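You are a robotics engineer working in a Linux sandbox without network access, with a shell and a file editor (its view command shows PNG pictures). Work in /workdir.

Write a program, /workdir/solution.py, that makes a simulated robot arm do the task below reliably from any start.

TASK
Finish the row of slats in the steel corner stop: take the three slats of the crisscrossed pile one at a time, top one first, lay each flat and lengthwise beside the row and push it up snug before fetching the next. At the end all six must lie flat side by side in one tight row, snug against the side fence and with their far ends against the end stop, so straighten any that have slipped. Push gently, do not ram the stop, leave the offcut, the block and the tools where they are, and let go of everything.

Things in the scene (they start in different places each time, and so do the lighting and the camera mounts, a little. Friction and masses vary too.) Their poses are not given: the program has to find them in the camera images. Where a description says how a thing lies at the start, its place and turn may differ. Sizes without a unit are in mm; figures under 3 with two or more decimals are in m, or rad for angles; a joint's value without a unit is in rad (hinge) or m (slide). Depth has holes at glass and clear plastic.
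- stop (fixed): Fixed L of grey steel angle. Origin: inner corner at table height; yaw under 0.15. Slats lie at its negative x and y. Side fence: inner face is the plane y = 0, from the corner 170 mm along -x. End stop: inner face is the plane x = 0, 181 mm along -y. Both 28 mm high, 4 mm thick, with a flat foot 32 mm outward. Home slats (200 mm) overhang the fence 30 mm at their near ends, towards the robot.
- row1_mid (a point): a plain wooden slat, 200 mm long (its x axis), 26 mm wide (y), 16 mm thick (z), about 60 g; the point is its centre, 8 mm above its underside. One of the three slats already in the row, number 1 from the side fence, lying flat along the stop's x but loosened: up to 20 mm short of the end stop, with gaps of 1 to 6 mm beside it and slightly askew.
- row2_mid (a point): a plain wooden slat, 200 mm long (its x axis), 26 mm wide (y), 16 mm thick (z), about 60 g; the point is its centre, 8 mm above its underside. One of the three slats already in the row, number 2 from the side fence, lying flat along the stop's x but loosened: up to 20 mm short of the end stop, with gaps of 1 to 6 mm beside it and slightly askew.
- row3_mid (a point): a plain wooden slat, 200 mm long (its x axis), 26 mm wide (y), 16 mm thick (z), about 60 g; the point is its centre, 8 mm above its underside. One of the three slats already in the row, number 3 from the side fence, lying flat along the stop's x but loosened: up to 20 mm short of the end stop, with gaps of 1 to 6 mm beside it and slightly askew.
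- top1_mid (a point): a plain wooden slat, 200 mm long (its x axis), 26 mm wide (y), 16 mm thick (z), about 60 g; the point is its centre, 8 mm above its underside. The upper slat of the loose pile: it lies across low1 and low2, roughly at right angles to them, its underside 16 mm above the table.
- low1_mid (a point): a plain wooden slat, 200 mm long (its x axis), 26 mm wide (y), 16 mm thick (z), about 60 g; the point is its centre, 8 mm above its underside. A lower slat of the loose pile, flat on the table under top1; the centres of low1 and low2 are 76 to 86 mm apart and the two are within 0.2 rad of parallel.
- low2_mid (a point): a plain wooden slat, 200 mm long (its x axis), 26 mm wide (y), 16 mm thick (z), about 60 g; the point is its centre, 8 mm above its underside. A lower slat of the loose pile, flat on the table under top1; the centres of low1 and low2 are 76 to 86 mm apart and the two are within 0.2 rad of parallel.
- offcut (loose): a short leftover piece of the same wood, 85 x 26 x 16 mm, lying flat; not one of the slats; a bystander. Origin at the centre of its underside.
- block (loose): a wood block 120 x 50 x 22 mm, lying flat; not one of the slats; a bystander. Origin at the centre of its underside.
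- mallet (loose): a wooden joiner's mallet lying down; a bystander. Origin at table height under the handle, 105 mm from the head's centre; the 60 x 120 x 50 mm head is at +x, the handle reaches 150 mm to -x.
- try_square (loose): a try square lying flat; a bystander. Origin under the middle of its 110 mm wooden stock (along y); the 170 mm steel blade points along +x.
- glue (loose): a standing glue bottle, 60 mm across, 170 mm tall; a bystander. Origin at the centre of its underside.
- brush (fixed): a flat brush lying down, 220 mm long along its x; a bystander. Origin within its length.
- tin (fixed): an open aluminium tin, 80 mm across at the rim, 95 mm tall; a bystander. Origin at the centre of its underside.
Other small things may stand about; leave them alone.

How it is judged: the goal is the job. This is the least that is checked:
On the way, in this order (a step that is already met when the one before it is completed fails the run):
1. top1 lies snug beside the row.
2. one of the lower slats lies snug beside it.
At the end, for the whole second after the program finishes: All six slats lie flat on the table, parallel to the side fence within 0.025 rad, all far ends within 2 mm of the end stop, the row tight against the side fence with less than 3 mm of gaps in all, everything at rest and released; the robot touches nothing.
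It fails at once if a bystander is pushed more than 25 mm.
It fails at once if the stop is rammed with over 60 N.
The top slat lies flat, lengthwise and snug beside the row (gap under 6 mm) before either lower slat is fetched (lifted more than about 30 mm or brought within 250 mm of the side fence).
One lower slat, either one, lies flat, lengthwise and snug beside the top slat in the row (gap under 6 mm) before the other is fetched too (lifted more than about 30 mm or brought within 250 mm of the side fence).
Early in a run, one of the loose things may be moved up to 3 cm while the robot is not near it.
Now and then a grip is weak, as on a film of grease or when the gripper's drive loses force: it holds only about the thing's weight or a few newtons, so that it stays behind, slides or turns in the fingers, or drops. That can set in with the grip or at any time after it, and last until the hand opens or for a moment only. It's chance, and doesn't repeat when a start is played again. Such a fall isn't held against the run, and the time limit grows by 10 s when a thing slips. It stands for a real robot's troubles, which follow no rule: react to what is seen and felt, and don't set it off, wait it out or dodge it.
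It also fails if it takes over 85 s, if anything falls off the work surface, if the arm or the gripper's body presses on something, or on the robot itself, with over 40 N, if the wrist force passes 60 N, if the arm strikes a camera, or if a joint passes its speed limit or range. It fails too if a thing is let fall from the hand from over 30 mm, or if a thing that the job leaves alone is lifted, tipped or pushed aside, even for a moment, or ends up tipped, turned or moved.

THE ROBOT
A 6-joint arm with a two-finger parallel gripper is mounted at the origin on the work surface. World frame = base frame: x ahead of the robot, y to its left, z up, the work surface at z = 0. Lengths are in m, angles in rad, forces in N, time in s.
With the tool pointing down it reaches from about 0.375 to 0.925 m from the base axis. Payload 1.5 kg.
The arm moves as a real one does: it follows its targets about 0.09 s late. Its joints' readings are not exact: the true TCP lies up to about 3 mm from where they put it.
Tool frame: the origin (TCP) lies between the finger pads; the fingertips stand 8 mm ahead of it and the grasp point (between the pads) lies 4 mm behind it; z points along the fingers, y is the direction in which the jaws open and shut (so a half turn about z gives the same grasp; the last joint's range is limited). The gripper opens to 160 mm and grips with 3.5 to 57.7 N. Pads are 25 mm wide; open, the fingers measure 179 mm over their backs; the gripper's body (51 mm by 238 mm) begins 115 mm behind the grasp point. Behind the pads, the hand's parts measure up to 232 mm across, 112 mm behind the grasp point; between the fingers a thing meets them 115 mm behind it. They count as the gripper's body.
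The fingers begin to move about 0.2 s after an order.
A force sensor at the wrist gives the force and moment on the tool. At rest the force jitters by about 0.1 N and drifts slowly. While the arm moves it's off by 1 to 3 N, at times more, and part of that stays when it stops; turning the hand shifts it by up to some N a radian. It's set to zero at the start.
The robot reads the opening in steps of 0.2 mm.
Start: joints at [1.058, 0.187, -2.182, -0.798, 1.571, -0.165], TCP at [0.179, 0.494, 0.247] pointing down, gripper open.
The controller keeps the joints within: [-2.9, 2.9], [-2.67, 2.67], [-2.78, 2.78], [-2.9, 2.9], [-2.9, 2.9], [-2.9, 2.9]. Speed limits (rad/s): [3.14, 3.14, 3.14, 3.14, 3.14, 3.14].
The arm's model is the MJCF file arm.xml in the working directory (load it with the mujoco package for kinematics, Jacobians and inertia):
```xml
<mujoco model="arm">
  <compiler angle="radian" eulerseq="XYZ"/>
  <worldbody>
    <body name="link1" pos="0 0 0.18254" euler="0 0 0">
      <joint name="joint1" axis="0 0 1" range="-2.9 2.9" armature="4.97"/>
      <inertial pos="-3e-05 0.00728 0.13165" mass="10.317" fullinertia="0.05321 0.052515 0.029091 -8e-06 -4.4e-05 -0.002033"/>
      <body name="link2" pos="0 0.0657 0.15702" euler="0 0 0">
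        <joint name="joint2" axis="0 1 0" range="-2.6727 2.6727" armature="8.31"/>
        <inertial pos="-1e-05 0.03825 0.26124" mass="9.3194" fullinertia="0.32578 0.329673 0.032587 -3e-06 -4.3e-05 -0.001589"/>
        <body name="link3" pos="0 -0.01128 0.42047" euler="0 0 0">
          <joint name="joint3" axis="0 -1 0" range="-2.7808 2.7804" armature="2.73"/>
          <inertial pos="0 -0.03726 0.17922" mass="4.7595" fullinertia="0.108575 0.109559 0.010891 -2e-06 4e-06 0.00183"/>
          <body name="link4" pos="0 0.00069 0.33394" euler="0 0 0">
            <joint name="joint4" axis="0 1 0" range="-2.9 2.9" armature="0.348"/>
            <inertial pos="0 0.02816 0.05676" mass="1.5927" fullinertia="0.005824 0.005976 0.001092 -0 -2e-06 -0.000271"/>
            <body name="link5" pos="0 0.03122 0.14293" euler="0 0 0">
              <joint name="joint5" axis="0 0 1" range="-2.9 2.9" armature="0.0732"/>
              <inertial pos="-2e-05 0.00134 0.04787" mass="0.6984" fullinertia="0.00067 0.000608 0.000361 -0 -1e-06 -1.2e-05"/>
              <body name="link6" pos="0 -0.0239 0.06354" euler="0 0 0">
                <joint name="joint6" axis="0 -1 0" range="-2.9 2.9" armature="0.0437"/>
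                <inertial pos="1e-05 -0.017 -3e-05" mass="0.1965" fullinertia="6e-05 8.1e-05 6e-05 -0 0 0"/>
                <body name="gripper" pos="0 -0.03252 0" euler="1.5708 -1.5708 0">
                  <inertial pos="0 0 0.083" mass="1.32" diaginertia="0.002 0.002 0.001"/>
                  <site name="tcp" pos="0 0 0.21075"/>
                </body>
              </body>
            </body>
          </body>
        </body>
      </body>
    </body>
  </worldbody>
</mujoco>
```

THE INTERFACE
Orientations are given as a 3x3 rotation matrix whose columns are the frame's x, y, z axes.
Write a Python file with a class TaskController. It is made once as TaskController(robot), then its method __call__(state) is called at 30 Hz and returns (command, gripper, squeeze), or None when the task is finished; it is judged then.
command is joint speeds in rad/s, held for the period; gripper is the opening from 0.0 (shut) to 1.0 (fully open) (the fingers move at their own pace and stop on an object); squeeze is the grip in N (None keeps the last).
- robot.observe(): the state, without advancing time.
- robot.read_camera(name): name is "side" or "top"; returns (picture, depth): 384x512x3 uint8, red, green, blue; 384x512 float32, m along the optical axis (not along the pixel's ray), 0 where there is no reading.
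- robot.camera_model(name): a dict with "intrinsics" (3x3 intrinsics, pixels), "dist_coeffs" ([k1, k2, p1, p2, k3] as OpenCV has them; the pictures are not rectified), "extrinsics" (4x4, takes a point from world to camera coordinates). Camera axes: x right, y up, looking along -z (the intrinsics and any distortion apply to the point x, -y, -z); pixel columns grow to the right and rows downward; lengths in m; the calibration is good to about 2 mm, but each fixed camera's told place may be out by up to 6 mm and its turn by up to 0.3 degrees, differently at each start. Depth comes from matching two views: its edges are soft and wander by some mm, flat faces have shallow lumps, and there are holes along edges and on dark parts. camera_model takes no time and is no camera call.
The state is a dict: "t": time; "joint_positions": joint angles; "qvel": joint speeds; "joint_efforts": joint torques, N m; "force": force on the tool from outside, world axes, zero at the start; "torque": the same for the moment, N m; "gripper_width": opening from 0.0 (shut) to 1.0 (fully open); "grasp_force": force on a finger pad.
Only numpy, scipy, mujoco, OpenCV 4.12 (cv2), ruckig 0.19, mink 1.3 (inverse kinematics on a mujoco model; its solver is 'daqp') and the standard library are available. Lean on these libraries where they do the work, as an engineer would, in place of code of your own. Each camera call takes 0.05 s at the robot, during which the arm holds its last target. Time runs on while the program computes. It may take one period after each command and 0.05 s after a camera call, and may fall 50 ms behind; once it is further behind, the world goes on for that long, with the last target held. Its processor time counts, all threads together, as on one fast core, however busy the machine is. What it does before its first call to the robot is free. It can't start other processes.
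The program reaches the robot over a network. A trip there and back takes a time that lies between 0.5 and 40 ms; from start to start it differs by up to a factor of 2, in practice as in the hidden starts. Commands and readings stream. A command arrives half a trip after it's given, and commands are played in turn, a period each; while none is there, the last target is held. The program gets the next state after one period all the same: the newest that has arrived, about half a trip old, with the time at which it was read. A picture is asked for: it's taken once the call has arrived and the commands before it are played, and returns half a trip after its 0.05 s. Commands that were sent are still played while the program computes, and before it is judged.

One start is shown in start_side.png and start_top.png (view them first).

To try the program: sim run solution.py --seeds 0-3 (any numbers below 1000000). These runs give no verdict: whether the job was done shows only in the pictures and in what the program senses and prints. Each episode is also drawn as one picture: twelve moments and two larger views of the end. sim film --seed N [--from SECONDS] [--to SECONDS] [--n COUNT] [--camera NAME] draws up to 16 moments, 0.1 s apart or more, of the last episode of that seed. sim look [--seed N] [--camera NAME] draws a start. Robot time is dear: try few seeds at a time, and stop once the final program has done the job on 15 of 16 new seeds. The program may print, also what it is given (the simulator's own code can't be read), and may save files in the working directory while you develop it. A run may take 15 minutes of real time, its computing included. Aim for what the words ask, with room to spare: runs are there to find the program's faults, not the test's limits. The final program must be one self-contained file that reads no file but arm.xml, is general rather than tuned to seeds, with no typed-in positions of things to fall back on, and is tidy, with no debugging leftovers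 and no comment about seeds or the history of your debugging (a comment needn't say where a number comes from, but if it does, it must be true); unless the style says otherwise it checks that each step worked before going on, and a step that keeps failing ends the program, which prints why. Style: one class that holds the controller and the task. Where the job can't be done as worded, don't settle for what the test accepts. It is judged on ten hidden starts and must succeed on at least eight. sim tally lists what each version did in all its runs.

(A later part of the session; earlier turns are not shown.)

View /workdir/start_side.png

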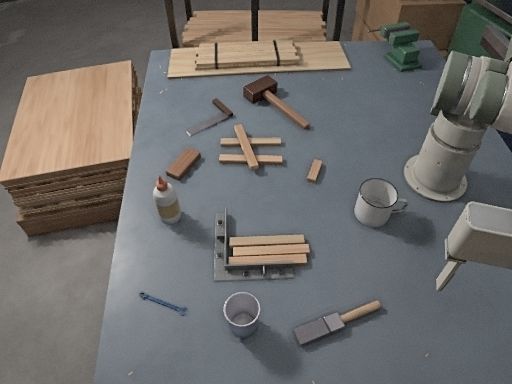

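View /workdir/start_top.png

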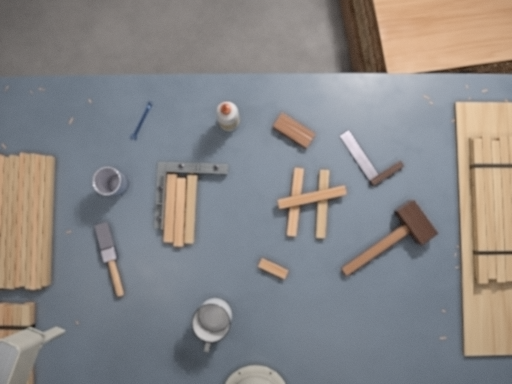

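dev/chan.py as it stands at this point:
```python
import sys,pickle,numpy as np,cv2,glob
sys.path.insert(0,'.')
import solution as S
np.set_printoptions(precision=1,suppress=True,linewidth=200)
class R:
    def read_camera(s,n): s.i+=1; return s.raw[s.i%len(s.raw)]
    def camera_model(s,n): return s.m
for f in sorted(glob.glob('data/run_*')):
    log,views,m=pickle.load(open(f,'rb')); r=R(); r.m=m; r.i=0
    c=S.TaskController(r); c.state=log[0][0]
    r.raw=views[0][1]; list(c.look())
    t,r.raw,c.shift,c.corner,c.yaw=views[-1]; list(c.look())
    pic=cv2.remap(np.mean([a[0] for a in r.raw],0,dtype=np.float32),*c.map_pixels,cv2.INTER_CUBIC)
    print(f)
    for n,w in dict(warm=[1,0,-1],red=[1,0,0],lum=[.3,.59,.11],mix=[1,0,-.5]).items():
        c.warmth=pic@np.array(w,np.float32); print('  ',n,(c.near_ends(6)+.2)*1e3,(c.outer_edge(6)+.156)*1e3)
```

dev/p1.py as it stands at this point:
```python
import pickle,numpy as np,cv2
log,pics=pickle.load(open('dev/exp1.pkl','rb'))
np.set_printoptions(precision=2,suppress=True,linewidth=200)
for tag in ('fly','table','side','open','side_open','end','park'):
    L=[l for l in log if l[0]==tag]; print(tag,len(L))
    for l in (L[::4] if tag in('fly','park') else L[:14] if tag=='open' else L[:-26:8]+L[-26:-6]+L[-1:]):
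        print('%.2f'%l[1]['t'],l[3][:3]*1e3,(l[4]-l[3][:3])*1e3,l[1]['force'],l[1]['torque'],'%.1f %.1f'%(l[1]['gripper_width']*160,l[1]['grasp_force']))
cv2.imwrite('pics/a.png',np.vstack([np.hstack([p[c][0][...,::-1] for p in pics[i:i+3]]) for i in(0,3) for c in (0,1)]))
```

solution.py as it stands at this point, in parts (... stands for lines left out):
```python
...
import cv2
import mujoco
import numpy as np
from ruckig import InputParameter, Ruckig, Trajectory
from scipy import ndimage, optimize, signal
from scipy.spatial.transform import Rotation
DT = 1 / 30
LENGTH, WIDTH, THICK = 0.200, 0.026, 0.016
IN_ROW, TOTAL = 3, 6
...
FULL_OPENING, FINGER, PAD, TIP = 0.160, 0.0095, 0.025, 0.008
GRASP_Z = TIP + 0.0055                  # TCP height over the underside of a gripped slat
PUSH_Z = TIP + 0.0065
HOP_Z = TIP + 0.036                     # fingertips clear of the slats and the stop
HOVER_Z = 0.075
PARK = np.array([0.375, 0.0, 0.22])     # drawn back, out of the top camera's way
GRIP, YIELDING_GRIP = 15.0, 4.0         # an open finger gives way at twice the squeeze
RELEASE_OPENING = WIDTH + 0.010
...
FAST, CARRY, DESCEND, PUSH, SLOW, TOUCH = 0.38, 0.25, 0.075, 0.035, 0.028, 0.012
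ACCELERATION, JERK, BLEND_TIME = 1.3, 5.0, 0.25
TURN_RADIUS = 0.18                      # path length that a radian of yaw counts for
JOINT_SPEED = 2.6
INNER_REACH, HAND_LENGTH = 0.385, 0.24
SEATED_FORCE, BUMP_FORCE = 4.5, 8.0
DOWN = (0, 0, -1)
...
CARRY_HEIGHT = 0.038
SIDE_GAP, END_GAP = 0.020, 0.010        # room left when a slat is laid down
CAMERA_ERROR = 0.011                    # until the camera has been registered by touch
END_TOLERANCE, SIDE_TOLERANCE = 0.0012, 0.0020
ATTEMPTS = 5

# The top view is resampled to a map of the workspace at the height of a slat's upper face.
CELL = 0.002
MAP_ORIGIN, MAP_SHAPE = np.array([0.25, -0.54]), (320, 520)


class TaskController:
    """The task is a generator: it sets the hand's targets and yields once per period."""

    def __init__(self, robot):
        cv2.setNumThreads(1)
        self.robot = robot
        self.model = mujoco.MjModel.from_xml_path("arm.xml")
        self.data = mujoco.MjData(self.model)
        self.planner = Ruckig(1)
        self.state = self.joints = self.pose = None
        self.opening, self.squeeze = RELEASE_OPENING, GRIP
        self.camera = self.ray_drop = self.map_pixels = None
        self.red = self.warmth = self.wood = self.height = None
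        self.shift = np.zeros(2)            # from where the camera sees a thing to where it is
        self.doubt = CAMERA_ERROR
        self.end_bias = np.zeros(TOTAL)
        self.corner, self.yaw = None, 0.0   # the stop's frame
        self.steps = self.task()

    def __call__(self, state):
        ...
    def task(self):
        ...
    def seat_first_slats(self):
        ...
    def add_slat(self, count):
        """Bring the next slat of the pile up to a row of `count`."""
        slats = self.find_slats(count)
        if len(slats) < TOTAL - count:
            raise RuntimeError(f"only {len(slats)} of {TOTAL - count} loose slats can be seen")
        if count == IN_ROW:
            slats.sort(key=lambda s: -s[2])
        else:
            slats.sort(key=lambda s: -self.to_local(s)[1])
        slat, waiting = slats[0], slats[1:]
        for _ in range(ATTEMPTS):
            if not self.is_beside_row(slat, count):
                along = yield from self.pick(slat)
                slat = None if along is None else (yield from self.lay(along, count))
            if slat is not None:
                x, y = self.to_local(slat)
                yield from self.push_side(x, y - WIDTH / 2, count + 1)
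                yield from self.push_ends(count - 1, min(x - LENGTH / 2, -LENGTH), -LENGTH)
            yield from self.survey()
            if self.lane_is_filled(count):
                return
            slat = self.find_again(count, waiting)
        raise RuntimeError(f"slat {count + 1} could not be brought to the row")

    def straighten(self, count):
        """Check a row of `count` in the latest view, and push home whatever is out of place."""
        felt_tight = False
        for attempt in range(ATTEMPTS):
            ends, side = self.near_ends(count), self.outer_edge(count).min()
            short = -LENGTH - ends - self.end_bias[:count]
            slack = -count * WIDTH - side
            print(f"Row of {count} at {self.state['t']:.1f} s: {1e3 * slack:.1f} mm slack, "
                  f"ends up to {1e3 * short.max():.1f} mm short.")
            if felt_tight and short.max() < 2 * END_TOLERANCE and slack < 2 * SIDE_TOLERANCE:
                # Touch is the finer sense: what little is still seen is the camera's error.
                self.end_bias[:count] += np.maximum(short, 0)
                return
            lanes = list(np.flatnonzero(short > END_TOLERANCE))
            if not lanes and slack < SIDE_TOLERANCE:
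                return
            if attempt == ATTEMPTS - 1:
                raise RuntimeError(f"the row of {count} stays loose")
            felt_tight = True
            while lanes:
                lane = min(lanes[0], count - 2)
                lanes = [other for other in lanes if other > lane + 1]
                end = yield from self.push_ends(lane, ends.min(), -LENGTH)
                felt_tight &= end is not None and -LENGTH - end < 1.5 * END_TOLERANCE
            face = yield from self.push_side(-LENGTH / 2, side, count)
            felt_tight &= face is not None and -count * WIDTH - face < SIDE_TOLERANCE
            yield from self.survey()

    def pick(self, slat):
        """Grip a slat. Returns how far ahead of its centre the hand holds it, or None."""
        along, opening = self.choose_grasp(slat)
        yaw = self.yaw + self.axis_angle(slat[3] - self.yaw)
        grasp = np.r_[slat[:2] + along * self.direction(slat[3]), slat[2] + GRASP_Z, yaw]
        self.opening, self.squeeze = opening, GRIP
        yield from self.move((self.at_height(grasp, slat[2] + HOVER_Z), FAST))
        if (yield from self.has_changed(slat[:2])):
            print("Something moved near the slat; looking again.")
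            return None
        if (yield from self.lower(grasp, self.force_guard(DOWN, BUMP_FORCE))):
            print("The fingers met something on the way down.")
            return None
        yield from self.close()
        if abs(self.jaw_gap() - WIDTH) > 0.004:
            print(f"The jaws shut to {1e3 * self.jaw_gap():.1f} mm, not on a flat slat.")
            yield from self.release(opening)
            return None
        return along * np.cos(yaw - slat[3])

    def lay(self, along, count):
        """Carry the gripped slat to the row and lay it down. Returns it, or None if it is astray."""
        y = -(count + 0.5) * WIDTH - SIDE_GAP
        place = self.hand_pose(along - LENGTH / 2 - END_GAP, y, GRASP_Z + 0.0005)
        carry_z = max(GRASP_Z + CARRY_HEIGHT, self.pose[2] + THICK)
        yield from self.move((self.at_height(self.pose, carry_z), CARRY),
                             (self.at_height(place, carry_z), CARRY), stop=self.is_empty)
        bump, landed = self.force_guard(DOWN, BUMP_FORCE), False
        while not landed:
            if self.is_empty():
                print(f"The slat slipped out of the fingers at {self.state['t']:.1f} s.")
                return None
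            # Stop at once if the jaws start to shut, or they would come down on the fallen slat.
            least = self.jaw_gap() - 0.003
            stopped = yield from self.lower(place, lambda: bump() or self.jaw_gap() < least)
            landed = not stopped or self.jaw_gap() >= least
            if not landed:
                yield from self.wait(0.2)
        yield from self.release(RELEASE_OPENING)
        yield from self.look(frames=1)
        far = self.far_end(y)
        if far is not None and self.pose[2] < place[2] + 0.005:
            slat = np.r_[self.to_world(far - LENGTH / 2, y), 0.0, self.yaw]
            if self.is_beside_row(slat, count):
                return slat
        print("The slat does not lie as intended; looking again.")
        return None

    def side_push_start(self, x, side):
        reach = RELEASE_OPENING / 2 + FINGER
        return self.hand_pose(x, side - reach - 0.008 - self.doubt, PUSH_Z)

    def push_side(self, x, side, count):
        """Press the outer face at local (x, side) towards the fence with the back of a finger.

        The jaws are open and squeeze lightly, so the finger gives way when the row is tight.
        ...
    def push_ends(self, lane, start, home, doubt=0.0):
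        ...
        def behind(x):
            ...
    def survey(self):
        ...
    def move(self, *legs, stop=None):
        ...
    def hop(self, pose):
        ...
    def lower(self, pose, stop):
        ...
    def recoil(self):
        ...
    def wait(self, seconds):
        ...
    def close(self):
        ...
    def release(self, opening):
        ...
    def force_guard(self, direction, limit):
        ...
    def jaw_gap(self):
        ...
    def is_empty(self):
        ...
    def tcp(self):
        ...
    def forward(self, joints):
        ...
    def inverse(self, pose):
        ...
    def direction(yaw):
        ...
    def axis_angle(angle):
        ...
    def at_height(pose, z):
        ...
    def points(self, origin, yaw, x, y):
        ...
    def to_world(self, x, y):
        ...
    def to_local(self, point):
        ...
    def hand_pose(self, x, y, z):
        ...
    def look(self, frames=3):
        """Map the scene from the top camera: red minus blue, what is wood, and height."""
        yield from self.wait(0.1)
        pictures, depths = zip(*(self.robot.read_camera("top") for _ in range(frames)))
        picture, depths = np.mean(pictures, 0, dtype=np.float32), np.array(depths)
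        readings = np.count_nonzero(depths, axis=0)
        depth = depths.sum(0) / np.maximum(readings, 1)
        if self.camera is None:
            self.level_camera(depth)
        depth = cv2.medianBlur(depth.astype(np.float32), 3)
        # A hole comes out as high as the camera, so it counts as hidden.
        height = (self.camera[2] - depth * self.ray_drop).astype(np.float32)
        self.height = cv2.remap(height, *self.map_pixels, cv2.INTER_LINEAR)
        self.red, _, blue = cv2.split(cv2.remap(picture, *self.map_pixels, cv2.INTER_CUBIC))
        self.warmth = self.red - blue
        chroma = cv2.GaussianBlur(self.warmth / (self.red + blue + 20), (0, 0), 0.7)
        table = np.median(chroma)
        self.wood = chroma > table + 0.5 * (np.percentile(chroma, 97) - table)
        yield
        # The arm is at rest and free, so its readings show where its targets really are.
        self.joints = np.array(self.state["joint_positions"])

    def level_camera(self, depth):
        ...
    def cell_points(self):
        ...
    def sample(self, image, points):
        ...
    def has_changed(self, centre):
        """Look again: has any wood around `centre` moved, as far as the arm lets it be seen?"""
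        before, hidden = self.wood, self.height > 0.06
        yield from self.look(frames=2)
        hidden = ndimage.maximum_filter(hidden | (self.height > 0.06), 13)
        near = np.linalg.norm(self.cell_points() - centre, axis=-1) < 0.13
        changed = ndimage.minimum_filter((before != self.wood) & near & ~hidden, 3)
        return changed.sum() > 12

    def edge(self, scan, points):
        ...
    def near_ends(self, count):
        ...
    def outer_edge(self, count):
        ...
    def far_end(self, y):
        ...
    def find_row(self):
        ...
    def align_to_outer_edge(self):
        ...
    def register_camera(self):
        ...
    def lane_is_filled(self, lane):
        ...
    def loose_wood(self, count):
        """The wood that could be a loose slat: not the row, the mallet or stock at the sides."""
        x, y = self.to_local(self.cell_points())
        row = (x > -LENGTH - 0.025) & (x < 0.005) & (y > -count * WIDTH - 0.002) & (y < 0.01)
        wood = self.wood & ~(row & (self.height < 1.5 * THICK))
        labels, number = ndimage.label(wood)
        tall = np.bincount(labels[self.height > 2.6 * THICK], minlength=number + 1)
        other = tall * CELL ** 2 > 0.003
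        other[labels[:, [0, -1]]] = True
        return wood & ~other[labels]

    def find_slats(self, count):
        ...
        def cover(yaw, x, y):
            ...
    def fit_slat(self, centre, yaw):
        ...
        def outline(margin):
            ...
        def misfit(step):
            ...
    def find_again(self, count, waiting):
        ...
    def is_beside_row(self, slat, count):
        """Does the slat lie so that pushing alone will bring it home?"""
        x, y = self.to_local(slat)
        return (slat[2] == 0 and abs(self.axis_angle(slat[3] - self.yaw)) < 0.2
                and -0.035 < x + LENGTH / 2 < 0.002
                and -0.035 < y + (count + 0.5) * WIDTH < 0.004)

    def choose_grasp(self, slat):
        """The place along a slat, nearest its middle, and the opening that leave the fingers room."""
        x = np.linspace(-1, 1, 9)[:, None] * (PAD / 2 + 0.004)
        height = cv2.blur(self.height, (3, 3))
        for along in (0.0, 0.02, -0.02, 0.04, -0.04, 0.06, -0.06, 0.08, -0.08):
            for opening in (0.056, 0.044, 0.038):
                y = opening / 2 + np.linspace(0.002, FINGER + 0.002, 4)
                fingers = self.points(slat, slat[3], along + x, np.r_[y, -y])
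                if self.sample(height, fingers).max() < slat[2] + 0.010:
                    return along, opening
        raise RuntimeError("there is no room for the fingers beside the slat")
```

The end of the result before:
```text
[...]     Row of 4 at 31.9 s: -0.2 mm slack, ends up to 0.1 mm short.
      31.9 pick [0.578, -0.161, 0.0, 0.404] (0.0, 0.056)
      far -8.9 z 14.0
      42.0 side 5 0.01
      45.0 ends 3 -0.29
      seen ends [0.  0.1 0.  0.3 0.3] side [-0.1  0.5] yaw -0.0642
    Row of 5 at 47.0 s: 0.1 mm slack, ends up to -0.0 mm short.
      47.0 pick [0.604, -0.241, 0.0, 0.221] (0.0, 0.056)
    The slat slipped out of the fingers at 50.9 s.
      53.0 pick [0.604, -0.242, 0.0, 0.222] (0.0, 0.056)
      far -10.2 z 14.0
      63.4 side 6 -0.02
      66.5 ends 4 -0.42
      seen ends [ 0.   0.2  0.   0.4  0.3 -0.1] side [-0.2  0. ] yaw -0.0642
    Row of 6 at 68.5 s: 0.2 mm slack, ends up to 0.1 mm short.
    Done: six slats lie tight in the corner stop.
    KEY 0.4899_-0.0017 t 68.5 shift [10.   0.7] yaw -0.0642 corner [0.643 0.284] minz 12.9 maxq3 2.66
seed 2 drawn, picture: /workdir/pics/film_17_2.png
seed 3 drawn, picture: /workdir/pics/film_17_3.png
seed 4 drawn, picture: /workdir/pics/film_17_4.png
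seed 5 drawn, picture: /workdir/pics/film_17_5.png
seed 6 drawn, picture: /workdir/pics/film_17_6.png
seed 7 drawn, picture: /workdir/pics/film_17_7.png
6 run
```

```bash
cd /workdir; cat > dev/moved.py <<'E'
import sys,pickle,numpy as np,cv2,glob
sys.path.insert(0,'.')
import solution as S
class R:
    def read_camera(s,n): s.i+=1; return s.raw[s.i%len(s.raw)]
    def camera_model(s,n): return s.m
ims=[]
for f in sorted(glob.glob('data/run_*'),key=__import__('os').path.getmtime)[-int(sys.argv[1]):]:
    log,views,m=pickle.load(open(f,'rb'))
    g=lambda v:np.mean([a[0] for a in v[1]],0)[70:330,70:450]
    a,b,c=g(views[0]),g(views[2]),g(views[-1])
    im=np.dstack([c[...,0],b[...,0],a[...,0]]).astype(np.uint8); cv2.putText(im,f[9:22],(0,12),0,.45,(255,255,255)); ims.append(im)
while len(ims)%4: ims.append(ims[0]*0)
cv2.imwrite('pics/a.png',np.vstack([np.hstack(ims[i:i+4]) for i in range(0,len(ims),4)]))
E
python dev/moved.py 8
python - <<'E'
import pickle,glob,numpy as np
np.set_printoptions(precision=2,suppress=True)
for k,a,b in(('0.5046',34,36),('0.4899',49.8,51)):
    log,v,m=pickle.load(open(glob.glob(f'data/run_{k}*')[0],'rb'))
    for l in [l for l in log if a<l[0]['t']<b][::2]: print('%.2f'%l[0]['t'],l[2]*1e3,'%.1f %.1f'%(l[0]['gripper_width']*160,l[0]['grasp_force']),l[0]['force'])
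    print()
E
sim film --seed 2 --from 34.5 --to 38 --n 8
```

View /workdir/pics/a.png

```text
34.01 [ 632.37 -164.22   19.48] 56.0 0.0 [-0.44 -0.51  0.19]
34.08 [ 632.19 -164.17   17.38] 56.0 0.0 [ 0.14 -0.27  0.49]
34.14 [ 632.01 -164.11   15.27] 56.0 0.0 [-0.4  -0.35  0.41]
34.21 [ 631.64 -163.98   13.6 ] 56.0 0.0 [-0.34 -0.11 -0.42]
34.27 [ 631.54 -163.91   13.15] 56.0 0.0 [-0.39 -0.34 -0.51]
34.34 [ 632.   -164.05   13.62] 56.0 0.0 [-0.45 -0.33  0.46]
34.41 [ 632.02 -164.15   13.59] 56.0 0.0 [-0.51 -0.13 -0.09]
34.48 [ 631.98 -164.06   13.52] 50.3 0.0 [-0.49 -0.35 -0.25]
34.54 [ 632.07 -164.14   13.65] 38.8 0.0 [-0.44 -0.21  0.05]
34.61 [ 631.94 -164.21   13.54] 25.9 6.8 [-1.49 -1.54  0.27]
34.67 [ 632.05 -164.05   13.58] 25.9 15.0 [-0.71 -0.2   0.04]
34.74 [ 631.97 -164.04   13.52] 25.9 15.0 [-0.99  0.01 -0.08]
34.81 [ 632.   -164.04   13.53] 25.9 15.0 [-0.55 -0.34 -0.35]
34.88 [ 631.86 -163.98   13.72] 25.9 15.0 [-0.82 -0.46 -1.02]
34.94 [ 631.66 -163.98   15.48] 25.9 15.0 [-0.79 -0.39 -1.77]
35.01 [ 631.25 -163.78   19.98] 25.9 15.0 [-1.18 -0.04 -2.58]
35.08 [ 631.46 -163.84   27.75] 25.9 15.0 [-0.95 -0.55 -2.22]
35.14 [ 632.51 -164.26   37.34] 25.9 15.0 [-0.57 -0.48 -1.2 ]
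35.21 [ 633.49 -164.63   46.2 ] 25.9 15.0 [ 0.11 -0.5  -0.06]
35.27 [ 633.7  -164.62   52.33] 25.9 15.0 [ 0.06 -2.    0.59]
35.34 [ 632.48 -162.09   54.46] 25.9 15.0 [ 0.47 -2.22  0.67]
35.41 [ 628.72 -155.08   53.06] 25.9 15.0 [-0.8  -0.48  0.16]
35.48 [ 623.79 -143.68   51.16] 25.9 15.0 [-0.93 -1.34 -1.26]
35.54 [ 618.63 -129.07   50.29] 25.9 15.0 [-0.67  0.19 -1.05]
35.61 [ 613.47 -113.36   50.32] 25.9 15.0 [-0.75 -0.25 -0.42]
35.67 [608.2  -97.27  50.47] 25.9 15.0 [-0.12  0.76 -0.61]
35.74 [602.94 -81.42  50.61] 25.9 6.9 [-0.06 -0.25 -1.53]
35.81 [597.69 -65.7   50.78] 25.9 5.4 [ 0.55 -1.05  0.11]
35.88 [592.57 -50.05  50.99] 11.5 0.0 [0.05 0.22 0.21]
35.94 [587.46 -34.42  51.24] 2.8 0.0 [-0.78 -0.64 -0.82]

49.81 [ 605.04 -241.36   19.55] 56.0 0.0 [ 0.39 -1.13  0.16]
49.88 [ 604.81 -241.25   17.4 ] 56.0 0.0 [ 0.28 -0.81 -0.06]
49.94 [ 604.68 -241.21   15.34] 56.0 0.0 [-0.08 -0.76  0.26]
50.01 [ 604.3  -240.99   13.64] 56.0 0.0 [ 0.15 -0.67 -0.22]
50.08 [ 604.16 -240.95   13.2 ] 56.0 0.0 [-0.35 -0.84 -0.5 ]
50.14 [ 604.62 -241.11   13.65] 56.0 0.0 [-0.04 -1.04  0.45]
50.21 [ 604.67 -241.17   13.61] 56.0 0.0 [ 0.14 -0.86  0.2 ]
50.27 [ 604.59 -241.15   13.57] 50.3 0.0 [-0.02 -0.46  0.04]
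50.34 [ 604.7  -241.15   13.68] 38.8 0.0 [ 0.1  -0.64  0.23]
50.41 [ 604.68 -241.04   13.59] 25.9 7.7 [ 1.11  1.19 -0.08]
50.48 [ 604.62 -241.06   13.54] 25.9 15.0 [-0.04 -0.71 -0.11]
50.54 [ 604.64 -241.06   13.54] 25.9 15.0 [-0.06 -0.48 -0.01]
50.61 [ 604.63 -241.12   13.55] 25.9 6.3 [-0.05 -0.58 -0.02]
50.67 [ 604.63 -241.11   13.89] 26.1 2.1 [-0.19 -0.12 -0.53]
50.74 [ 604.53 -241.14   15.73] 26.1 2.0 [ 0.18 -0.98 -0.92]
50.81 [ 604.12 -241.04   20.27] 25.9 1.9 [-0.36 -0.94 -0.79]
50.88 [ 604.32 -240.97   28.01] 8.5 0.0 [-0.65 -0.92 -0.59]
50.94 [ 605.42 -241.47   37.52] 2.0 0.0 [-0.18 -0.89  0.45]

picture: /workdir/pics/part_0_2.png
```

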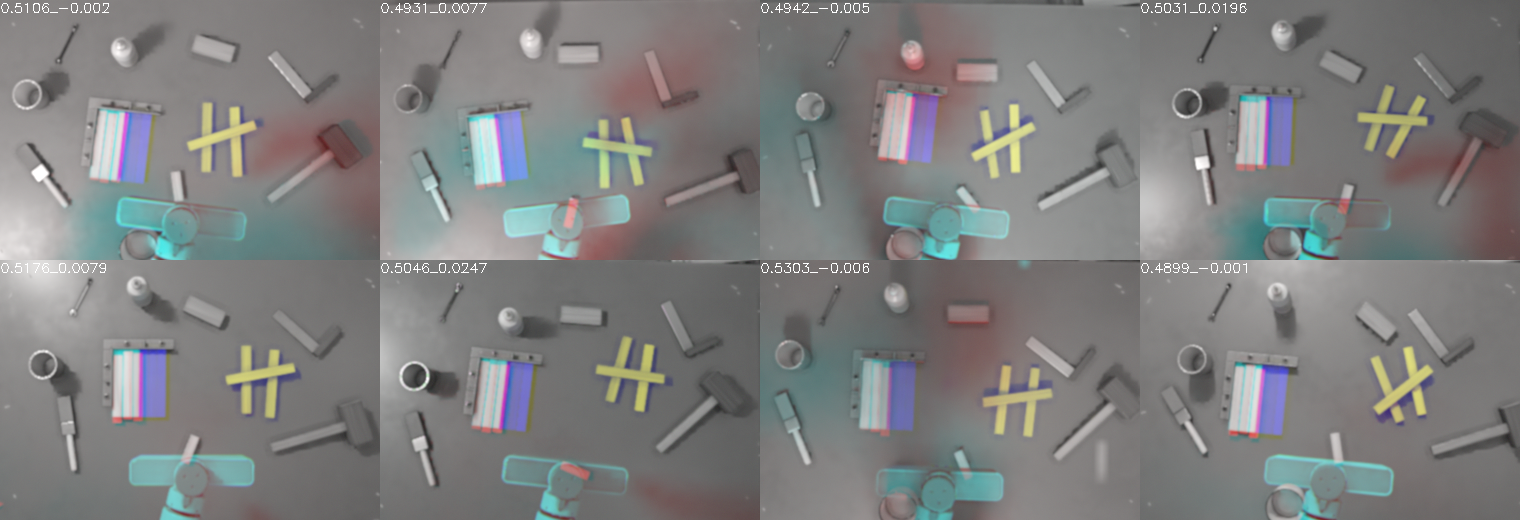

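```bash
cd /workdir; python - <<'E'
s=open('solution.py').read()
def rep(a,b):
    global s
    assert s.count(a)>=1,a
    s=s.replace(a,b)
def between(a,b,new):
    global s
    i=s.index(a); j=s.index(b,i) if b else len(s); s=s[:i]+new+s[j:]
between("    def choose_grasp",None,'''    def choose_grasp(self, slat):
        """The place nearest a slat's middle where the fingers have room.

        Returns its distance from the middle, the height of the underside there and the opening.
        """
        stations = np.linspace(-0.42, 0.42, 40) * LENGTH
        height = cv2.blur(self.height, (3, 3))
        slope = np.polyfit(stations, self.sample(height, self.points(slat, slat[3], stations, 0.0)),
                           1)[0]
        leaning = slat[2] > 0 and abs(slope) > 0.05
        x = np.linspace(-1, 1, 9)[:, None] * (PAD / 2 + 0.004)
        for along in (0.0, 0.02, -0.02, 0.04, -0.04, 0.06, -0.06, 0.08, -0.08):
            base = max(slat[2] + leaning * slope * along, 0.0)
            for opening in (0.056, 0.044, 0.038):
                y = opening / 2 + np.linspace(0.002, FINGER + 0.002, 4)
                fingers = self.points(slat, slat[3], along + x, np.r_[y, -y])
                over_wood = base > THICK - 0.001 or self.sample(self.wood, fingers).max() < 0.5
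                if over_wood and self.sample(height, fingers).max() < base + 0.010:
                    return along, base, opening
        raise RuntimeError("there is no room for the fingers beside the slat")
''')
rep("over_wood","clear")
rep("along, opening = self.choose_grasp(slat)","along, base, opening = self.choose_grasp(slat)")
rep("self.direction(slat[3]), slat[2] + GRASP_Z, yaw]","self.direction(slat[3]), base + GRASP_Z, yaw]")
rep("self.at_height(grasp, slat[2] + HOVER_Z)","self.at_height(grasp, base + HOVER_Z)")
rep('''                yield from self.push_ends(count - 1, min(x - LENGTH / 2, -LENGTH), -LENGTH)
''','''                end = yield from self.push_ends(count - 1, min(x - LENGTH / 2, -LENGTH), -LENGTH)
                if end is not None and abs(end + LENGTH) < END_TOLERANCE:
                    self.home_ends[count:] = end
''')
rep("self.end_bias = np.zeros(TOTAL)","self.home_ends = np.full(TOTAL, -LENGTH)    # local x of each near end when seated")
rep("short = -LENGTH - ends - self.end_bias[:count]","short = self.home_ends[:count] - ends")
rep("self.end_bias[:count] += np.maximum(short, 0)","self.home_ends[:count] -= np.maximum(short, 0)")
open('solution.py','w').write(s)
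E
cat solution.py dev/hook.py > dev/logged.py
cat > dev/inject.py <<'E'

_B2=TaskController
class TaskController(_B2):
    PLAN=__PLAN__
    n=0; trig=None; until=-1
    def lay(s,along,count):
        s.trig=s.PLAN[s.n] if s.n<len(s.PLAN) else None; s.n+=1
        s.y0=s.to_local(s.pose)[1]; s.y1=-(count+.5)*WIDTH-SIDE_GAP
        r=yield from super().lay(along,count); s.trig=None; return r
    def __call__(s,st):
        r=super().__call__(st)
        if r is None: return r
        if s.trig is not None:
            f=(s.to_local(s.pose)[1]-s.y0)/(s.y1-s.y0)
            if (s.trig<1 and f>s.trig) or (s.trig>1 and f>.98 and s.pose[2]*1e3<s.trig): s.trig=None; s.until=st['t']+.09; print('  inject %.1f'%st['t'])
        if st['t']<s.until: return r[0],.0285/.16,r[2]
        return r
E
(cat dev/logged.py; sed 's/__PLAN__/[0.16,None,0.75,None,36]/' dev/inject.py) > dev/inj1.py
(cat dev/logged.py; sed 's/__PLAN__/[0.3,0.55,None,33]/' dev/inject.py) > dev/inj2.py
sim run dev/inj1.py --seeds 8; sim run dev/inj2.py --seeds 9
```

```text
seed 8: ran (74.88 s, 0.08 s of it while the program computed)
  peaks (forces smoothed over 0.04 s; joint_speed as a share of its limit): {'wrist_N': 12.89, 'joint_speed': 0.6}
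  printed:
      5.4 side 3 8.18
      10.0 ends 0 4.45
      13.4 ends 1 4.39
      seen ends [ 0.   0.1 -0.1] side [0. 0.] yaw 0.0734
    Row of 3 at 15.5 s: -0.0 mm slack, ends up to 0.1 mm short.
      15.5 pick [0.479, -0.138, 0.016, 1.53] (0.0, np.float64(0.016), 0.056)
      inject 19.6
    The slat slipped out of the fingers at 20.1 s.
      21.8 pick [0.495, -0.039, 0.01, 1.079] (0.0, np.float64(0.009941440149223733), 0.056)
      far -10.5 z 14.0
      31.5 side 4 0.17
      34.6 ends 2 -0.22
      seen ends [0.  0.1 0.1 0. ] side [0.6 0.3] yaw 0.0734
    Row of 4 at 36.6 s: -0.3 mm slack, ends up to -0.0 mm short.
      36.6 pick [0.497, -0.093, 0.0, 0.034] (0.0, np.float64(0.0), 0.056)
      inject 41.0
    The slat slipped out of the fingers at 41.5 s.
      43.3 pick [0.531, 0.153, 0.0, 0.051] (0.0, np.float64(0.0), 0.056)
      far -9.4 z 14.0
      52.0 side 5 0.14
      55.1 ends 3 -0.43
      seen ends [ 0.1  0.1 -0.1  0.  -0.6] side [ 0.4 -0.3] yaw 0.0734
    Row of 5 at 57.1 s: 0.3 mm slack, ends up to 0.2 mm short.
      57.1 pick [0.51, -0.176, 0.0, 3.085] (0.0, np.float64(0.0), 0.056)
      inject 62.7
    The slat slipped out of the fingers at 63.3 s.
      68.5 side 6 0.16
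      71.6 ends 4 -0.57
      seen ends [-0.1  0.2 -0.1  0.3 -0.6 -1.1] side [0.5 1.1] yaw 0.0734
    Row of 6 at 73.5 s: -0.5 mm slack, ends up to 0.5 mm short.
    Done: six slats lie tight in the corner stop.
    KEY 0.5251_0.0162 t 73.5 shift [-0.  3.] yaw 0.0734 corner [0.636 0.315] minz 12.5 maxq3 2.64
seed 8 drawn, picture: /workdir/pics/film_18_8.png
1 run
seed 9: ran (74.44 s)
  peaks (forces smoothed over 0.04 s; joint_speed as a share of its limit): {'wrist_N': 14.08, 'joint_speed': 0.57}
  printed:
      5.5 side 3 2.55
      9.9 ends 0 1.92
      13.2 ends 1 1.73
      seen ends [0. 0. 0.] side [0. 0.] yaw 0.0588
    Row of 3 at 15.0 s: -0.0 mm slack, ends up to -0.0 mm short.
      15.0 pick [0.597, -0.208, 0.016, 1.623] (0.0, np.float64(0.016), 0.056)
      inject 19.6
    The slat slipped out of the fingers at 20.1 s.
      21.9 pick [0.569, -0.086, 0.008, 0.969] (0.0, np.float64(0.007712548792999478), 0.056)
      inject 26.2
    The slat slipped out of the fingers at 26.7 s.
      28.3 pick [0.538, 0.035, 0.0, 0.169] (0.0, np.float64(0.0), 0.056)
      far -9.4 z 14.0
      37.0 side 4 -0.03
      40.2 ends 2 0.17
      seen ends [-0.1 -0.1  0.1  1. ] side [0.4 0.4] yaw 0.0588
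    Row of 4 at 42.0 s: -0.4 mm slack, ends up to 0.1 mm short.
      42.0 pick [0.58, -0.173, 0.0, 0.008] (0.0, np.float64(0.0), 0.056)
      inject 47.3
    The slat slipped out of the fingers at 48.0 s.
      53.2 side 5 -0.11
      56.3 ends 3 0.33
      seen ends [0.  0.  0.1 0.9 0.5] side [0.3 0.5] yaw 0.0588
    Row of 5 at 58.1 s: -0.3 mm slack, ends up to -0.0 mm short.
      58.1 pick [0.577, -0.251, 0.0, 0.205] (0.0, np.float64(0.0), 0.056)
      far -10.1 z 14.0
      68.1 side 6 -0.1
      71.3 ends 4 0.49
      seen ends [-0.1  0.   0.   0.9  0.4 -0.2] side [-0.1  0.2] yaw 0.0588
    Row of 6 at 73.1 s: 0.1 mm slack, ends up to 0.7 mm short.
    Done: six slats lie tight in the corner stop.
    KEY 0.5035_0.0070 t 73.1 shift [-4.9 -2.9] yaw 0.0588 corner [0.636 0.184] minz 12.5 maxq3 2.67
seed 9 drawn, picture: /workdir/pics/film_19_9.png
1 run
```

```bash
cd /workdir; python - <<'E'
s=open('solution.py').read()
def rep(a,b):
    global s
    assert s.count(a)>=1,a
    s=s.replace(a,b)
rep("for opening in (0.056, 0.044, 0.038):","for opening in (0.056, 0.044, 0.036):")
rep("np.linspace(0.002, FINGER + 0.002, 4)","np.linspace(0.002, FINGER + 0.001, 4)")
rep("wood = self.wood & ~(row & (self.height < 1.5 * THICK))","wood = self.wood & ~(row & (self.height < 1.5 * THICK)) & (self.height < OVERHEAD)")
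rep("self.height > 0.06","self.height > OVERHEAD")
rep("MAP_ORIGIN, MAP_SHAPE = np.array([0.25, -0.54]), (320, 520)\n","MAP_ORIGIN, MAP_SHAPE = np.array([0.25, -0.54]), (320, 520)\nOVERHEAD = 0.065                        # anything higher, such as the arm, hides the table\n")
rep('''"""Map the scene from the top camera: red minus blue, what is wood, and height."""''','''"""Map the scene from the top camera: red, warmth (red less blue), wood and height."""''')
rep('''        """Carry the gripped slat to the row and lay it down. Returns it, or None if it is astray."""''','''        """Carry the gripped slat to the row and lay it down. Returns it, or None if astray."""''')
rep('''    def side_push_start(self, x, side):
''','''    def side_push_start(self, x, side):
        """The hand pose from which to push on the outer face at local (x, side)."""
''')
rep('''        self.doubt = CAMERA_ERROR
''','''        self.doubt = CAMERA_ERROR           # extra room to leave around what is only seen
''')
open('solution.py','w').write(s)
E
awk 'length>100' solution.py; sed -n 1,330p solution.py; python dev/offline.py | awk '{print}' | grep -c 0.016
```

```text
"""Finish the row of slats in the steel corner stop.

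The three slats of the row are pushed home first. Where they come to rest gives the stop's place
by touch, and seeing them there registers the top camera to the arm. Each slat of the pile is then
laid a finger's width beside the row, pushed up to it and along to the end stop, and checked.

Units are m, rad, N and s. A hand pose is (x, y, z, yaw) with the fingers pointing down and the
pads' width along yaw. A slat is (x, y, height of its underside, yaw). "Local" coordinates are
those of the stop, and lane i is the place of slat i + 1 from the side fence.
"""
import cv2
import mujoco
import numpy as np
from ruckig import InputParameter, Ruckig, Trajectory
from scipy import ndimage, optimize, signal
from scipy.spatial.transform import Rotation

DT = 1 / 30
LENGTH, WIDTH, THICK = 0.200, 0.026, 0.016
IN_ROW, TOTAL = 3, 6

# The hand.
FULL_OPENING, FINGER, PAD, TIP = 0.160, 0.0095, 0.025, 0.008
GRASP_Z = TIP + 0.0055                  # TCP height over the underside of a gripped slat
PUSH_Z = TIP + 0.0065
HOP_Z = TIP + 0.036                     # fingertips clear of the slats and the stop
HOVER_Z = 0.075
PARK = np.array([0.375, 0.0, 0.22])     # drawn back, out of the top camera's way
GRIP, YIELDING_GRIP = 15.0, 4.0         # an open finger gives way at twice the squeeze
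RELEASE_OPENING = WIDTH + 0.010

# Motion.
FAST, CARRY, DESCEND, PUSH, SLOW, TOUCH = 0.38, 0.25, 0.075, 0.035, 0.028, 0.012
ACCELERATION, JERK, BLEND_TIME = 1.3, 5.0, 0.25
TURN_RADIUS = 0.18                      # path length that a radian of yaw counts for
JOINT_SPEED = 2.6
INNER_REACH, HAND_LENGTH = 0.385, 0.24
SEATED_FORCE, BUMP_FORCE = 4.5, 8.0
DOWN = (0, 0, -1)

# Laying and checking.
CARRY_HEIGHT = 0.038
SIDE_GAP, END_GAP = 0.020, 0.010        # room left when a slat is laid down
CAMERA_ERROR = 0.011                    # until the camera has been registered by touch
END_TOLERANCE, SIDE_TOLERANCE = 0.0012, 0.0020
ATTEMPTS = 5

# The top view is resampled to a map of the workspace at the height of a slat's upper face.
CELL = 0.002
MAP_ORIGIN, MAP_SHAPE = np.array([0.25, -0.54]), (320, 520)
OVERHEAD = 0.065                        # anything higher, such as the arm, hides the table


class TaskController:
    """The task is a generator: it sets the hand's targets and yields once per period."""

    def __init__(self, robot):
        cv2.setNumThreads(1)
        self.robot = robot
        self.model = mujoco.MjModel.from_xml_path("arm.xml")
        self.data = mujoco.MjData(self.model)
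        self.planner = Ruckig(1)
        self.state = self.joints = self.pose = None
        self.opening, self.squeeze = RELEASE_OPENING, GRIP
        self.camera = self.ray_drop = self.map_pixels = None
        self.red = self.warmth = self.wood = self.height = None
        self.shift = np.zeros(2)            # from where the camera sees a thing to where it is
        self.doubt = CAMERA_ERROR           # extra room to leave around what is only seen
        self.home_ends = np.full(TOTAL, -LENGTH)    # local x of each near end when seated
        self.corner, self.yaw = None, 0.0   # the stop's frame
        self.steps = self.task()

    def __call__(self, state):
        self.state = state
        if self.joints is None:
            self.joints = np.array(state["joint_positions"])
            position, rotation = self.forward(self.joints)
            self.pose = np.r_[position, np.arctan2(rotation[1, 0], rotation[0, 0])]
        try:
            next(self.steps)
        except StopIteration:
            print("Done: six slats lie tight in the corner stop.")
            return None
        except RuntimeError as reason:
            print(f"Stopped: {reason}.")
            return None
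        speeds = (self.inverse(self.pose) - self.joints) / DT
        speeds /= max(1.0, np.abs(speeds).max() / JOINT_SPEED)
        self.joints = self.joints + speeds * DT
        return speeds, self.opening / FULL_OPENING, self.squeeze

    # ------------------------------------------------------------------ task

    def task(self):
        yield from self.look()
        yield from self.seat_first_slats()
        yield from self.straighten(IN_ROW)
        for count in range(IN_ROW, TOTAL):
            yield from self.add_slat(count)
            yield from self.straighten(count + 1)

    def seat_first_slats(self):
        """Push the loosened row home, and learn from it where the stop and the camera are."""
        for _ in range(ATTEMPTS):
            self.find_row()
            ends, side = self.near_ends(IN_ROW), self.outer_edge(IN_ROW).min()
            above = self.side_push_start(-LENGTH / 2, side)
            above[2] = HOVER_Z
            middle = self.to_world(-LENGTH / 2, side / 2)
            yield from self.move((above, FAST))
            if not (yield from self.has_changed(middle)):
                face = yield from self.push_side(-LENGTH / 2, side, IN_ROW)
                if face is not None:
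                    self.corner = self.to_world(0, face + IN_ROW * WIDTH)
                    first = yield from self.push_ends(0, ends.min(), -LENGTH, self.doubt)
                    if first is not None:
                        second = yield from self.push_ends(1, ends.min(), first)
                        if second is not None and abs(second - first) < 2 * END_TOLERANCE:
                            self.corner = self.to_world((first + second) / 2 + LENGTH, 0)
                            yield from self.survey()
                            self.register_camera()
                            return
            print("The row moved or did not seat; looking again.")
            yield from self.survey()
        raise RuntimeError("the first three slats would not seat in the stop")

    def add_slat(self, count):
        """Bring the next slat of the pile up to a row of `count`."""
        slats = self.find_slats(count)
        if len(slats) < TOTAL - count:
            raise RuntimeError(f"only {len(slats)} of {TOTAL - count} loose slats can be seen")
        if count == IN_ROW:
            slats.sort(key=lambda s: -s[2])
        else:
            slats.sort(key=lambda s: -self.to_local(s)[1])
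        slat, waiting = slats[0], slats[1:]
        for _ in range(ATTEMPTS):
            if not self.is_beside_row(slat, count):
                along = yield from self.pick(slat)
                slat = None if along is None else (yield from self.lay(along, count))
            if slat is not None:
                x, y = self.to_local(slat)
                yield from self.push_side(x, y - WIDTH / 2, count + 1)
                end = yield from self.push_ends(count - 1, min(x - LENGTH / 2, -LENGTH), -LENGTH)
                if end is not None and abs(end + LENGTH) < END_TOLERANCE:
                    self.home_ends[count:] = end
            yield from self.survey()
            if self.lane_is_filled(count):
                return
            slat = self.find_again(count, waiting)
        raise RuntimeError(f"slat {count + 1} could not be brought to the row")

    def straighten(self, count):
        """Check a row of `count` in the latest view, and push home whatever is out of place."""
        felt_tight = False
        for attempt in range(ATTEMPTS):
            ends, side = self.near_ends(count), self.outer_edge(count).min()
            short = self.home_ends[:count] - ends
            slack = -count * WIDTH - side
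            print(f"Row of {count} at {self.state['t']:.1f} s: {1e3 * slack:.1f} mm slack, "
                  f"ends up to {1e3 * short.max():.1f} mm short.")
            if felt_tight and short.max() < 2 * END_TOLERANCE and slack < 2 * SIDE_TOLERANCE:
                # Touch is the finer sense: what little is still seen is the camera's error.
                self.home_ends[:count] -= np.maximum(short, 0)
                return
            lanes = list(np.flatnonzero(short > END_TOLERANCE))
            if not lanes and slack < SIDE_TOLERANCE:
                return
            if attempt == ATTEMPTS - 1:
                raise RuntimeError(f"the row of {count} stays loose")
            felt_tight = True
            while lanes:
                lane = min(lanes[0], count - 2)
                lanes = [other for other in lanes if other > lane + 1]
                end = yield from self.push_ends(lane, ends.min(), -LENGTH)
                felt_tight &= end is not None and -LENGTH - end < 1.5 * END_TOLERANCE
            face = yield from self.push_side(-LENGTH / 2, side, count)
            felt_tight &= face is not None and -count * WIDTH - face < SIDE_TOLERANCE
            yield from self.survey()

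    def pick(self, slat):
        """Grip a slat. Returns how far ahead of its centre the hand holds it, or None."""
        along, base, opening = self.choose_grasp(slat)
        yaw = self.yaw + self.axis_angle(slat[3] - self.yaw)
        grasp = np.r_[slat[:2] + along * self.direction(slat[3]), base + GRASP_Z, yaw]
        self.opening, self.squeeze = opening, GRIP
        yield from self.move((self.at_height(grasp, base + HOVER_Z), FAST))
        if (yield from self.has_changed(slat[:2])):
            print("Something moved near the slat; looking again.")
            return None
        if (yield from self.lower(grasp, self.force_guard(DOWN, BUMP_FORCE))):
            print("The fingers met something on the way down.")
            return None
        yield from self.close()
        if abs(self.jaw_gap() - WIDTH) > 0.004:
            print(f"The jaws shut to {1e3 * self.jaw_gap():.1f} mm, not on a flat slat.")
            yield from self.release(opening)
            return None
        return along * np.cos(yaw - slat[3])

    def lay(self, along, count):
        """Carry the gripped slat to the row and lay it down. Returns it, or None if astray."""
        y = -(count + 0.5) * WIDTH - SIDE_GAP
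        place = self.hand_pose(along - LENGTH / 2 - END_GAP, y, GRASP_Z + 0.0005)
        carry_z = max(GRASP_Z + CARRY_HEIGHT, self.pose[2] + THICK)
        yield from self.move((self.at_height(self.pose, carry_z), CARRY),
                             (self.at_height(place, carry_z), CARRY), stop=self.is_empty)
        bump, landed = self.force_guard(DOWN, BUMP_FORCE), False
        while not landed:
            if self.is_empty():
                print(f"The slat slipped out of the fingers at {self.state['t']:.1f} s.")
                return None
            # Stop at once if the jaws start to shut, or they would come down on the fallen slat.
            least = self.jaw_gap() - 0.003
            stopped = yield from self.lower(place, lambda: bump() or self.jaw_gap() < least)
            landed = not stopped or self.jaw_gap() >= least
            if not landed:
                yield from self.wait(0.2)
        yield from self.release(RELEASE_OPENING)
        yield from self.look(frames=1)
        far = self.far_end(y)
        if far is not None and self.pose[2] < place[2] + 0.005:
            slat = np.r_[self.to_world(far - LENGTH / 2, y), 0.0, self.yaw]
            if self.is_beside_row(slat, count):
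                return slat
        print("The slat does not lie as intended; looking again.")
        return None

    def side_push_start(self, x, side):
        """The hand pose from which to push on the outer face at local (x, side)."""
        reach = RELEASE_OPENING / 2 + FINGER
        return self.hand_pose(x, side - reach - 0.008 - self.doubt, PUSH_Z)

    def push_side(self, x, side, count):
        """Press the outer face at local (x, side) towards the fence with the back of a finger.

        The jaws are open and squeeze lightly, so the finger gives way when the row is tight.
        Returns the local y at which the row stood firm, or None.
        """
        self.opening, self.squeeze = RELEASE_OPENING, YIELDING_GRIP
        if (yield from self.hop(self.side_push_start(x, side))):
            return None
        y = -count * WIDTH - RELEASE_OPENING / 2 - FINGER + 0.010 + 2 * self.doubt
        firm = self.force_guard([*self.direction(self.yaw + np.pi / 2), 0], SEATED_FORCE)
        seated = yield from self.move(
            (self.hand_pose(x, y, PUSH_Z), PUSH),
            stop=lambda: firm() or self.jaw_gap() < RELEASE_OPENING - 0.002)
        yield from self.wait(0.15)
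        y = self.to_local(self.tcp())[1]
        face = y + self.jaw_gap() / 2 + FINGER
        back = face - RELEASE_OPENING / 2 - FINGER - 0.004
        yield from self.move((self.hand_pose(x, back, PUSH_Z), FAST))
        return face if seated else None

    def push_ends(self, lane, start, home, doubt=0.0):
        """Push the slats of `lane` and the next lane to the end stop, a finger on each.

        Their near ends lie at local x >= start and are expected to stop at `home`, give or take
        `doubt`. Returns the local x at which they stood firm, or None.
        """
        def behind(x):
            return self.hand_pose(x - PAD / 2, -(lane + 1) * WIDTH, PUSH_Z)

        self.opening, self.squeeze = WIDTH - FINGER, GRIP
        if (yield from self.hop(behind(start - 0.009 - self.doubt))):
            return None
        firm = self.force_guard([*self.direction(self.yaw), 0], SEATED_FORCE)
        seated = yield from self.move((behind(home - 0.004 - doubt), PUSH),
                                      (behind(home + 0.008 + 3 * doubt), TOUCH), stop=firm)
        end = self.to_local(self.tcp())[0] + PAD / 2
        yield from self.move((behind(end - 0.004), FAST))
        return end if seated else None

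    def survey(self):
        """Draw the arm back and look at the whole scene."""
        clear = self.at_height(self.pose, max(self.pose[2], HOP_Z + THICK))
        yield from self.move((clear, FAST), (np.r_[PARK, self.yaw], FAST))
        yield from self.look()

    # ---------------------------------------------------------------- motion

    def move(self, *legs, stop=None):
        """Run through (pose, speed) legs, each a straight line that blends into the next.

        Returns True if `stop` cut the move short.
        """
        origin, previous, plan, begin, finish = self.pose, self.pose, [], 0.0, 0.0
        for pose, speed in legs:
            step = pose - previous
            length = np.linalg.norm(step * [1, 1, 1, TURN_RADIUS])
            if length < 1e-4:
                continue
            request, profile = InputParameter(1), Trajectory(1)
            request.current_position, request.target_position = [0.0], [length]
            request.max_velocity = [speed]
            request.max_acceleration, request.max_jerk = [ACCELERATION], [JERK]
            self.planner.calculate(request, profile)
            # A leg's ramp lasts this long; blending for longer would add up the legs' speeds.
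            ramp = min(2 * np.sqrt(speed / JERK), profile.duration / 2)
            if plan:
                begin = finish - min(BLEND_TIME, max(ramp, plan[-1][3]))
            plan.append((begin, profile, step / length, ramp))
            previous, finish = pose, max(finish, begin + profile.duration)
        for time in np.arange(DT, finish + DT, DT):
            self.pose = origin + sum(
                unit * profile.at_time(np.clip(time - begin, 0, profile.duration))[0][0]
                for begin, profile, unit, _ in plan)
            yield
            if stop is not None and stop():
                return True
        return False

    def hop(self, pose):
        """Step over the slats to `pose`. Returns True if the fingers came down on something."""
        bump = self.force_guard(DOWN, BUMP_FORCE)
        bumped = yield from self.move((self.at_height(self.pose, max(self.pose[2], HOP_Z)), FAST),
                                      (self.at_height(pose, HOP_Z), FAST), (pose, DESCEND),
                                      stop=bump)
        if bumped:
            print("The fingers met something on the way down.")
            yield from self.recoil()
        yield from self.wait(0.15)
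        return bumped

    def lower(self, pose, stop):
        """Go down to `pose`, slowly over the height of a slat. Returns True if `stop` ended it."""
        above = self.at_height(pose, min(pose[2] + THICK, self.pose[2]))
        stopped = yield from self.move((above, CARRY), (pose, SLOW), stop=stop)
        if stopped:
            yield from self.recoil()
12
```

```bash
cd /workdir; python - <<'E'
s=open('solution.py').read()
def rep(a,b):
    global s
    assert s.count(a)==1,a
    s=s.replace(a,b)
def between(a,b,new):
    global s
    i=s.index(a); j=s.index(b,i); s=s[:i]+new+s[j:]
between("    def task(self):","    def add_slat",'''    def task(self):
        yield from self.look()
        for _ in range(ATTEMPTS):
            seated = yield from self.seat_first_slats()
            yield from self.survey()
            if seated:
                break
            print("The row moved or did not seat.")
        else:
            raise RuntimeError("the first three slats would not seat in the stop")
        self.register_camera()
        yield from self.straighten(IN_ROW)
        for count in range(IN_ROW, TOTAL):
            yield from self.add_slat(count)
            yield from self.straighten(count + 1)

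    def seat_first_slats(self):
        """Push the loosened row home, which locates the stop. Returns True if it stood firm."""
        self.find_row()
        start, side = self.near_ends(IN_ROW).min(), self.outer_edge(IN_ROW).min()
        above = self.at_height(self.side_push_start(-LENGTH / 2, side), HOVER_Z)
        yield from self.move((above, FAST))
        if (yield from self.has_changed(self.to_world(-LENGTH / 2, side / 2))):
            return False
        face = yield from self.push_side(-LENGTH / 2, side, IN_ROW)
        if face is None:
            return False
        self.corner = self.to_world(0, face + IN_ROW * WIDTH)
        first = yield from self.push_ends(0, start, -LENGTH, self.doubt)
        if first is None:
            return False
        second = yield from self.push_ends(1, start, first)
        if second is None or abs(second - first) > 2 * END_TOLERANCE:
            return False
        self.corner = self.to_world((first + second) / 2 + LENGTH, 0)
        return True

''')
rep("# A leg's ramp lasts this long; blending for longer would add up the legs' speeds.","# A leg starts while the one before it is slowing down, for at most a ramp's time.")
open('solution.py','w').write(s)
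E
md5sum solution.py; sim run solution.py --seeds 100-107
```

```text
4045e246e4f74ce892b3b4bb535051d2  solution.py
seed 100: ran (61.44 s)
  peaks (forces smoothed over 0.04 s; joint_speed as a share of its limit): {'wrist_N': 14.83, 'joint_speed': 0.49}
  printed:
    Row of 3 at 15.0 s: -0.0 mm slack, ends up to 0.4 mm short.
    Row of 4 at 30.6 s: -0.5 mm slack, ends up to 0.6 mm short.
    Row of 5 at 45.2 s: -0.4 mm slack, ends up to 0.5 mm short.
    Row of 6 at 60.1 s: -0.1 mm slack, ends up to 0.6 mm short.
    Done: six slats lie tight in the corner stop.
seed 101: ran (61.69 s)
  peaks (forces smoothed over 0.04 s; joint_speed as a share of its limit): {'wrist_N': 13.72, 'joint_speed': 0.51}
  printed:
    Row of 3 at 15.6 s: -0.0 mm slack, ends up to 0.6 mm short.
    Row of 4 at 31.1 s: 0.5 mm slack, ends up to 0.5 mm short.
    Row of 5 at 45.6 s: 0.6 mm slack, ends up to 0.6 mm short.
    Row of 6 at 60.4 s: 0.4 mm slack, ends up to 0.5 mm short.
    Done: six slats lie tight in the corner stop.
seed 102: ran (61.53 s)
  peaks (forces smoothed over 0.04 s; joint_speed as a share of its limit): {'wrist_N': 13.03, 'joint_speed': 0.69}
  printed:
    Row of 3 at 14.6 s: -0.0 mm slack, ends up to 0.2 mm short.
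    Row of 4 at 30.2 s: -0.4 mm slack, ends up to 0.3 mm short.
    Row of 5 at 45.1 s: 0.5 mm slack, ends up to 0.2 mm short.
    Row of 6 at 60.2 s: 0.4 mm slack, ends up to 0.3 mm short.
    Done: six slats lie tight in the corner stop.
seed 103: ran (60.21 s)
  peaks (forces smoothed over 0.04 s; joint_speed as a share of its limit): {'wrist_N': 13.68, 'joint_speed': 0.53}
  printed:
    Row of 3 at 15.1 s: -0.0 mm slack, ends up to 0.4 mm short.
    Row of 4 at 30.0 s: 0.1 mm slack, ends up to 0.4 mm short.
    Row of 5 at 44.3 s: 0.3 mm slack, ends up to 0.4 mm short.
    Row of 6 at 58.9 s: 0.4 mm slack, ends up to 0.4 mm short.
    Done: six slats lie tight in the corner stop.
seed 104: ran (61.4 s)
  peaks (forces smoothed over 0.04 s; joint_speed as a share of its limit): {'wrist_N': 13.18, 'joint_speed': 0.52}
  printed:
    Row of 3 at 15.7 s: -0.0 mm slack, ends up to 0.2 mm short.
    Row of 4 at 30.8 s: -0.5 mm slack, ends up to 0.2 mm short.
    Row of 5 at 45.3 s: -0.3 mm slack, ends up to 0.1 mm short.
    Row of 6 at 60.1 s: -0.6 mm slack, ends up to 0.1 mm short.
    Done: six slats lie tight in the corner stop.
seed 105: ran (61.33 s)
  peaks (forces smoothed over 0.04 s; joint_speed as a share of its limit): {'wrist_N': 12.76, 'joint_speed': 0.64}
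  printed:
    Row of 3 at 15.0 s: -0.0 mm slack, ends up to 0.3 mm short.
    Row of 4 at 30.6 s: -0.1 mm slack, ends up to 0.3 mm short.
    Row of 5 at 45.2 s: -0.2 mm slack, ends up to 0.4 mm short.
    Row of 6 at 60.0 s: 0.1 mm slack, ends up to 0.5 mm short.
    Done: six slats lie tight in the corner stop.
seed 106: ran (60.44 s)
  peaks (forces smoothed over 0.04 s; joint_speed as a share of its limit): {'wrist_N': 14.28, 'joint_speed': 0.49}
  printed:
    Row of 3 at 15.5 s: -0.0 mm slack, ends up to 0.8 mm short.
    Row of 4 at 30.5 s: 0.3 mm slack, ends up to 0.6 mm short.
    Row of 5 at 44.7 s: -0.1 mm slack, ends up to 0.6 mm short.
    Row of 6 at 59.1 s: -0.6 mm slack, ends up to 0.7 mm short.
    Done: six slats lie tight in the corner stop.
seed 107: ran (67.68 s)
  peaks (forces smoothed over 0.04 s; joint_speed as a share of its limit): {'wrist_N': 13.09, 'joint_speed': 0.5}
  printed:
    Row of 3 at 16.0 s: -0.0 mm slack, ends up to 0.4 mm short.
    The slat slipped out of the fingers at 19.8 s.
    Row of 4 at 37.2 s: -0.2 mm slack, ends up to 0.4 mm short.
    Row of 5 at 51.7 s: -0.1 mm slack, ends up to 0.4 mm short.
    Row of 6 at 66.4 s: -0.4 mm slack, ends up to 0.7 mm short.
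    Done: six slats lie tight in the corner stop.
seed 100 drawn, picture: /workdir/pics/film_27_100.png
seed 101 drawn, picture: /workdir/pics/film_27_101.png
seed 102 drawn, picture: /workdir/pics/film_27_102.png
seed 103 drawn, picture: /workdir/pics/film_27_103.png
seed 104 drawn, picture: /workdir/pics/film_27_104.png
seed 105 drawn, picture: /workdir/pics/film_27_105.png
seed 106 drawn, picture: /workdir/pics/film_27_106.png
seed 107 drawn, picture: /workdir/pics/film_27_107.png
8 run
```

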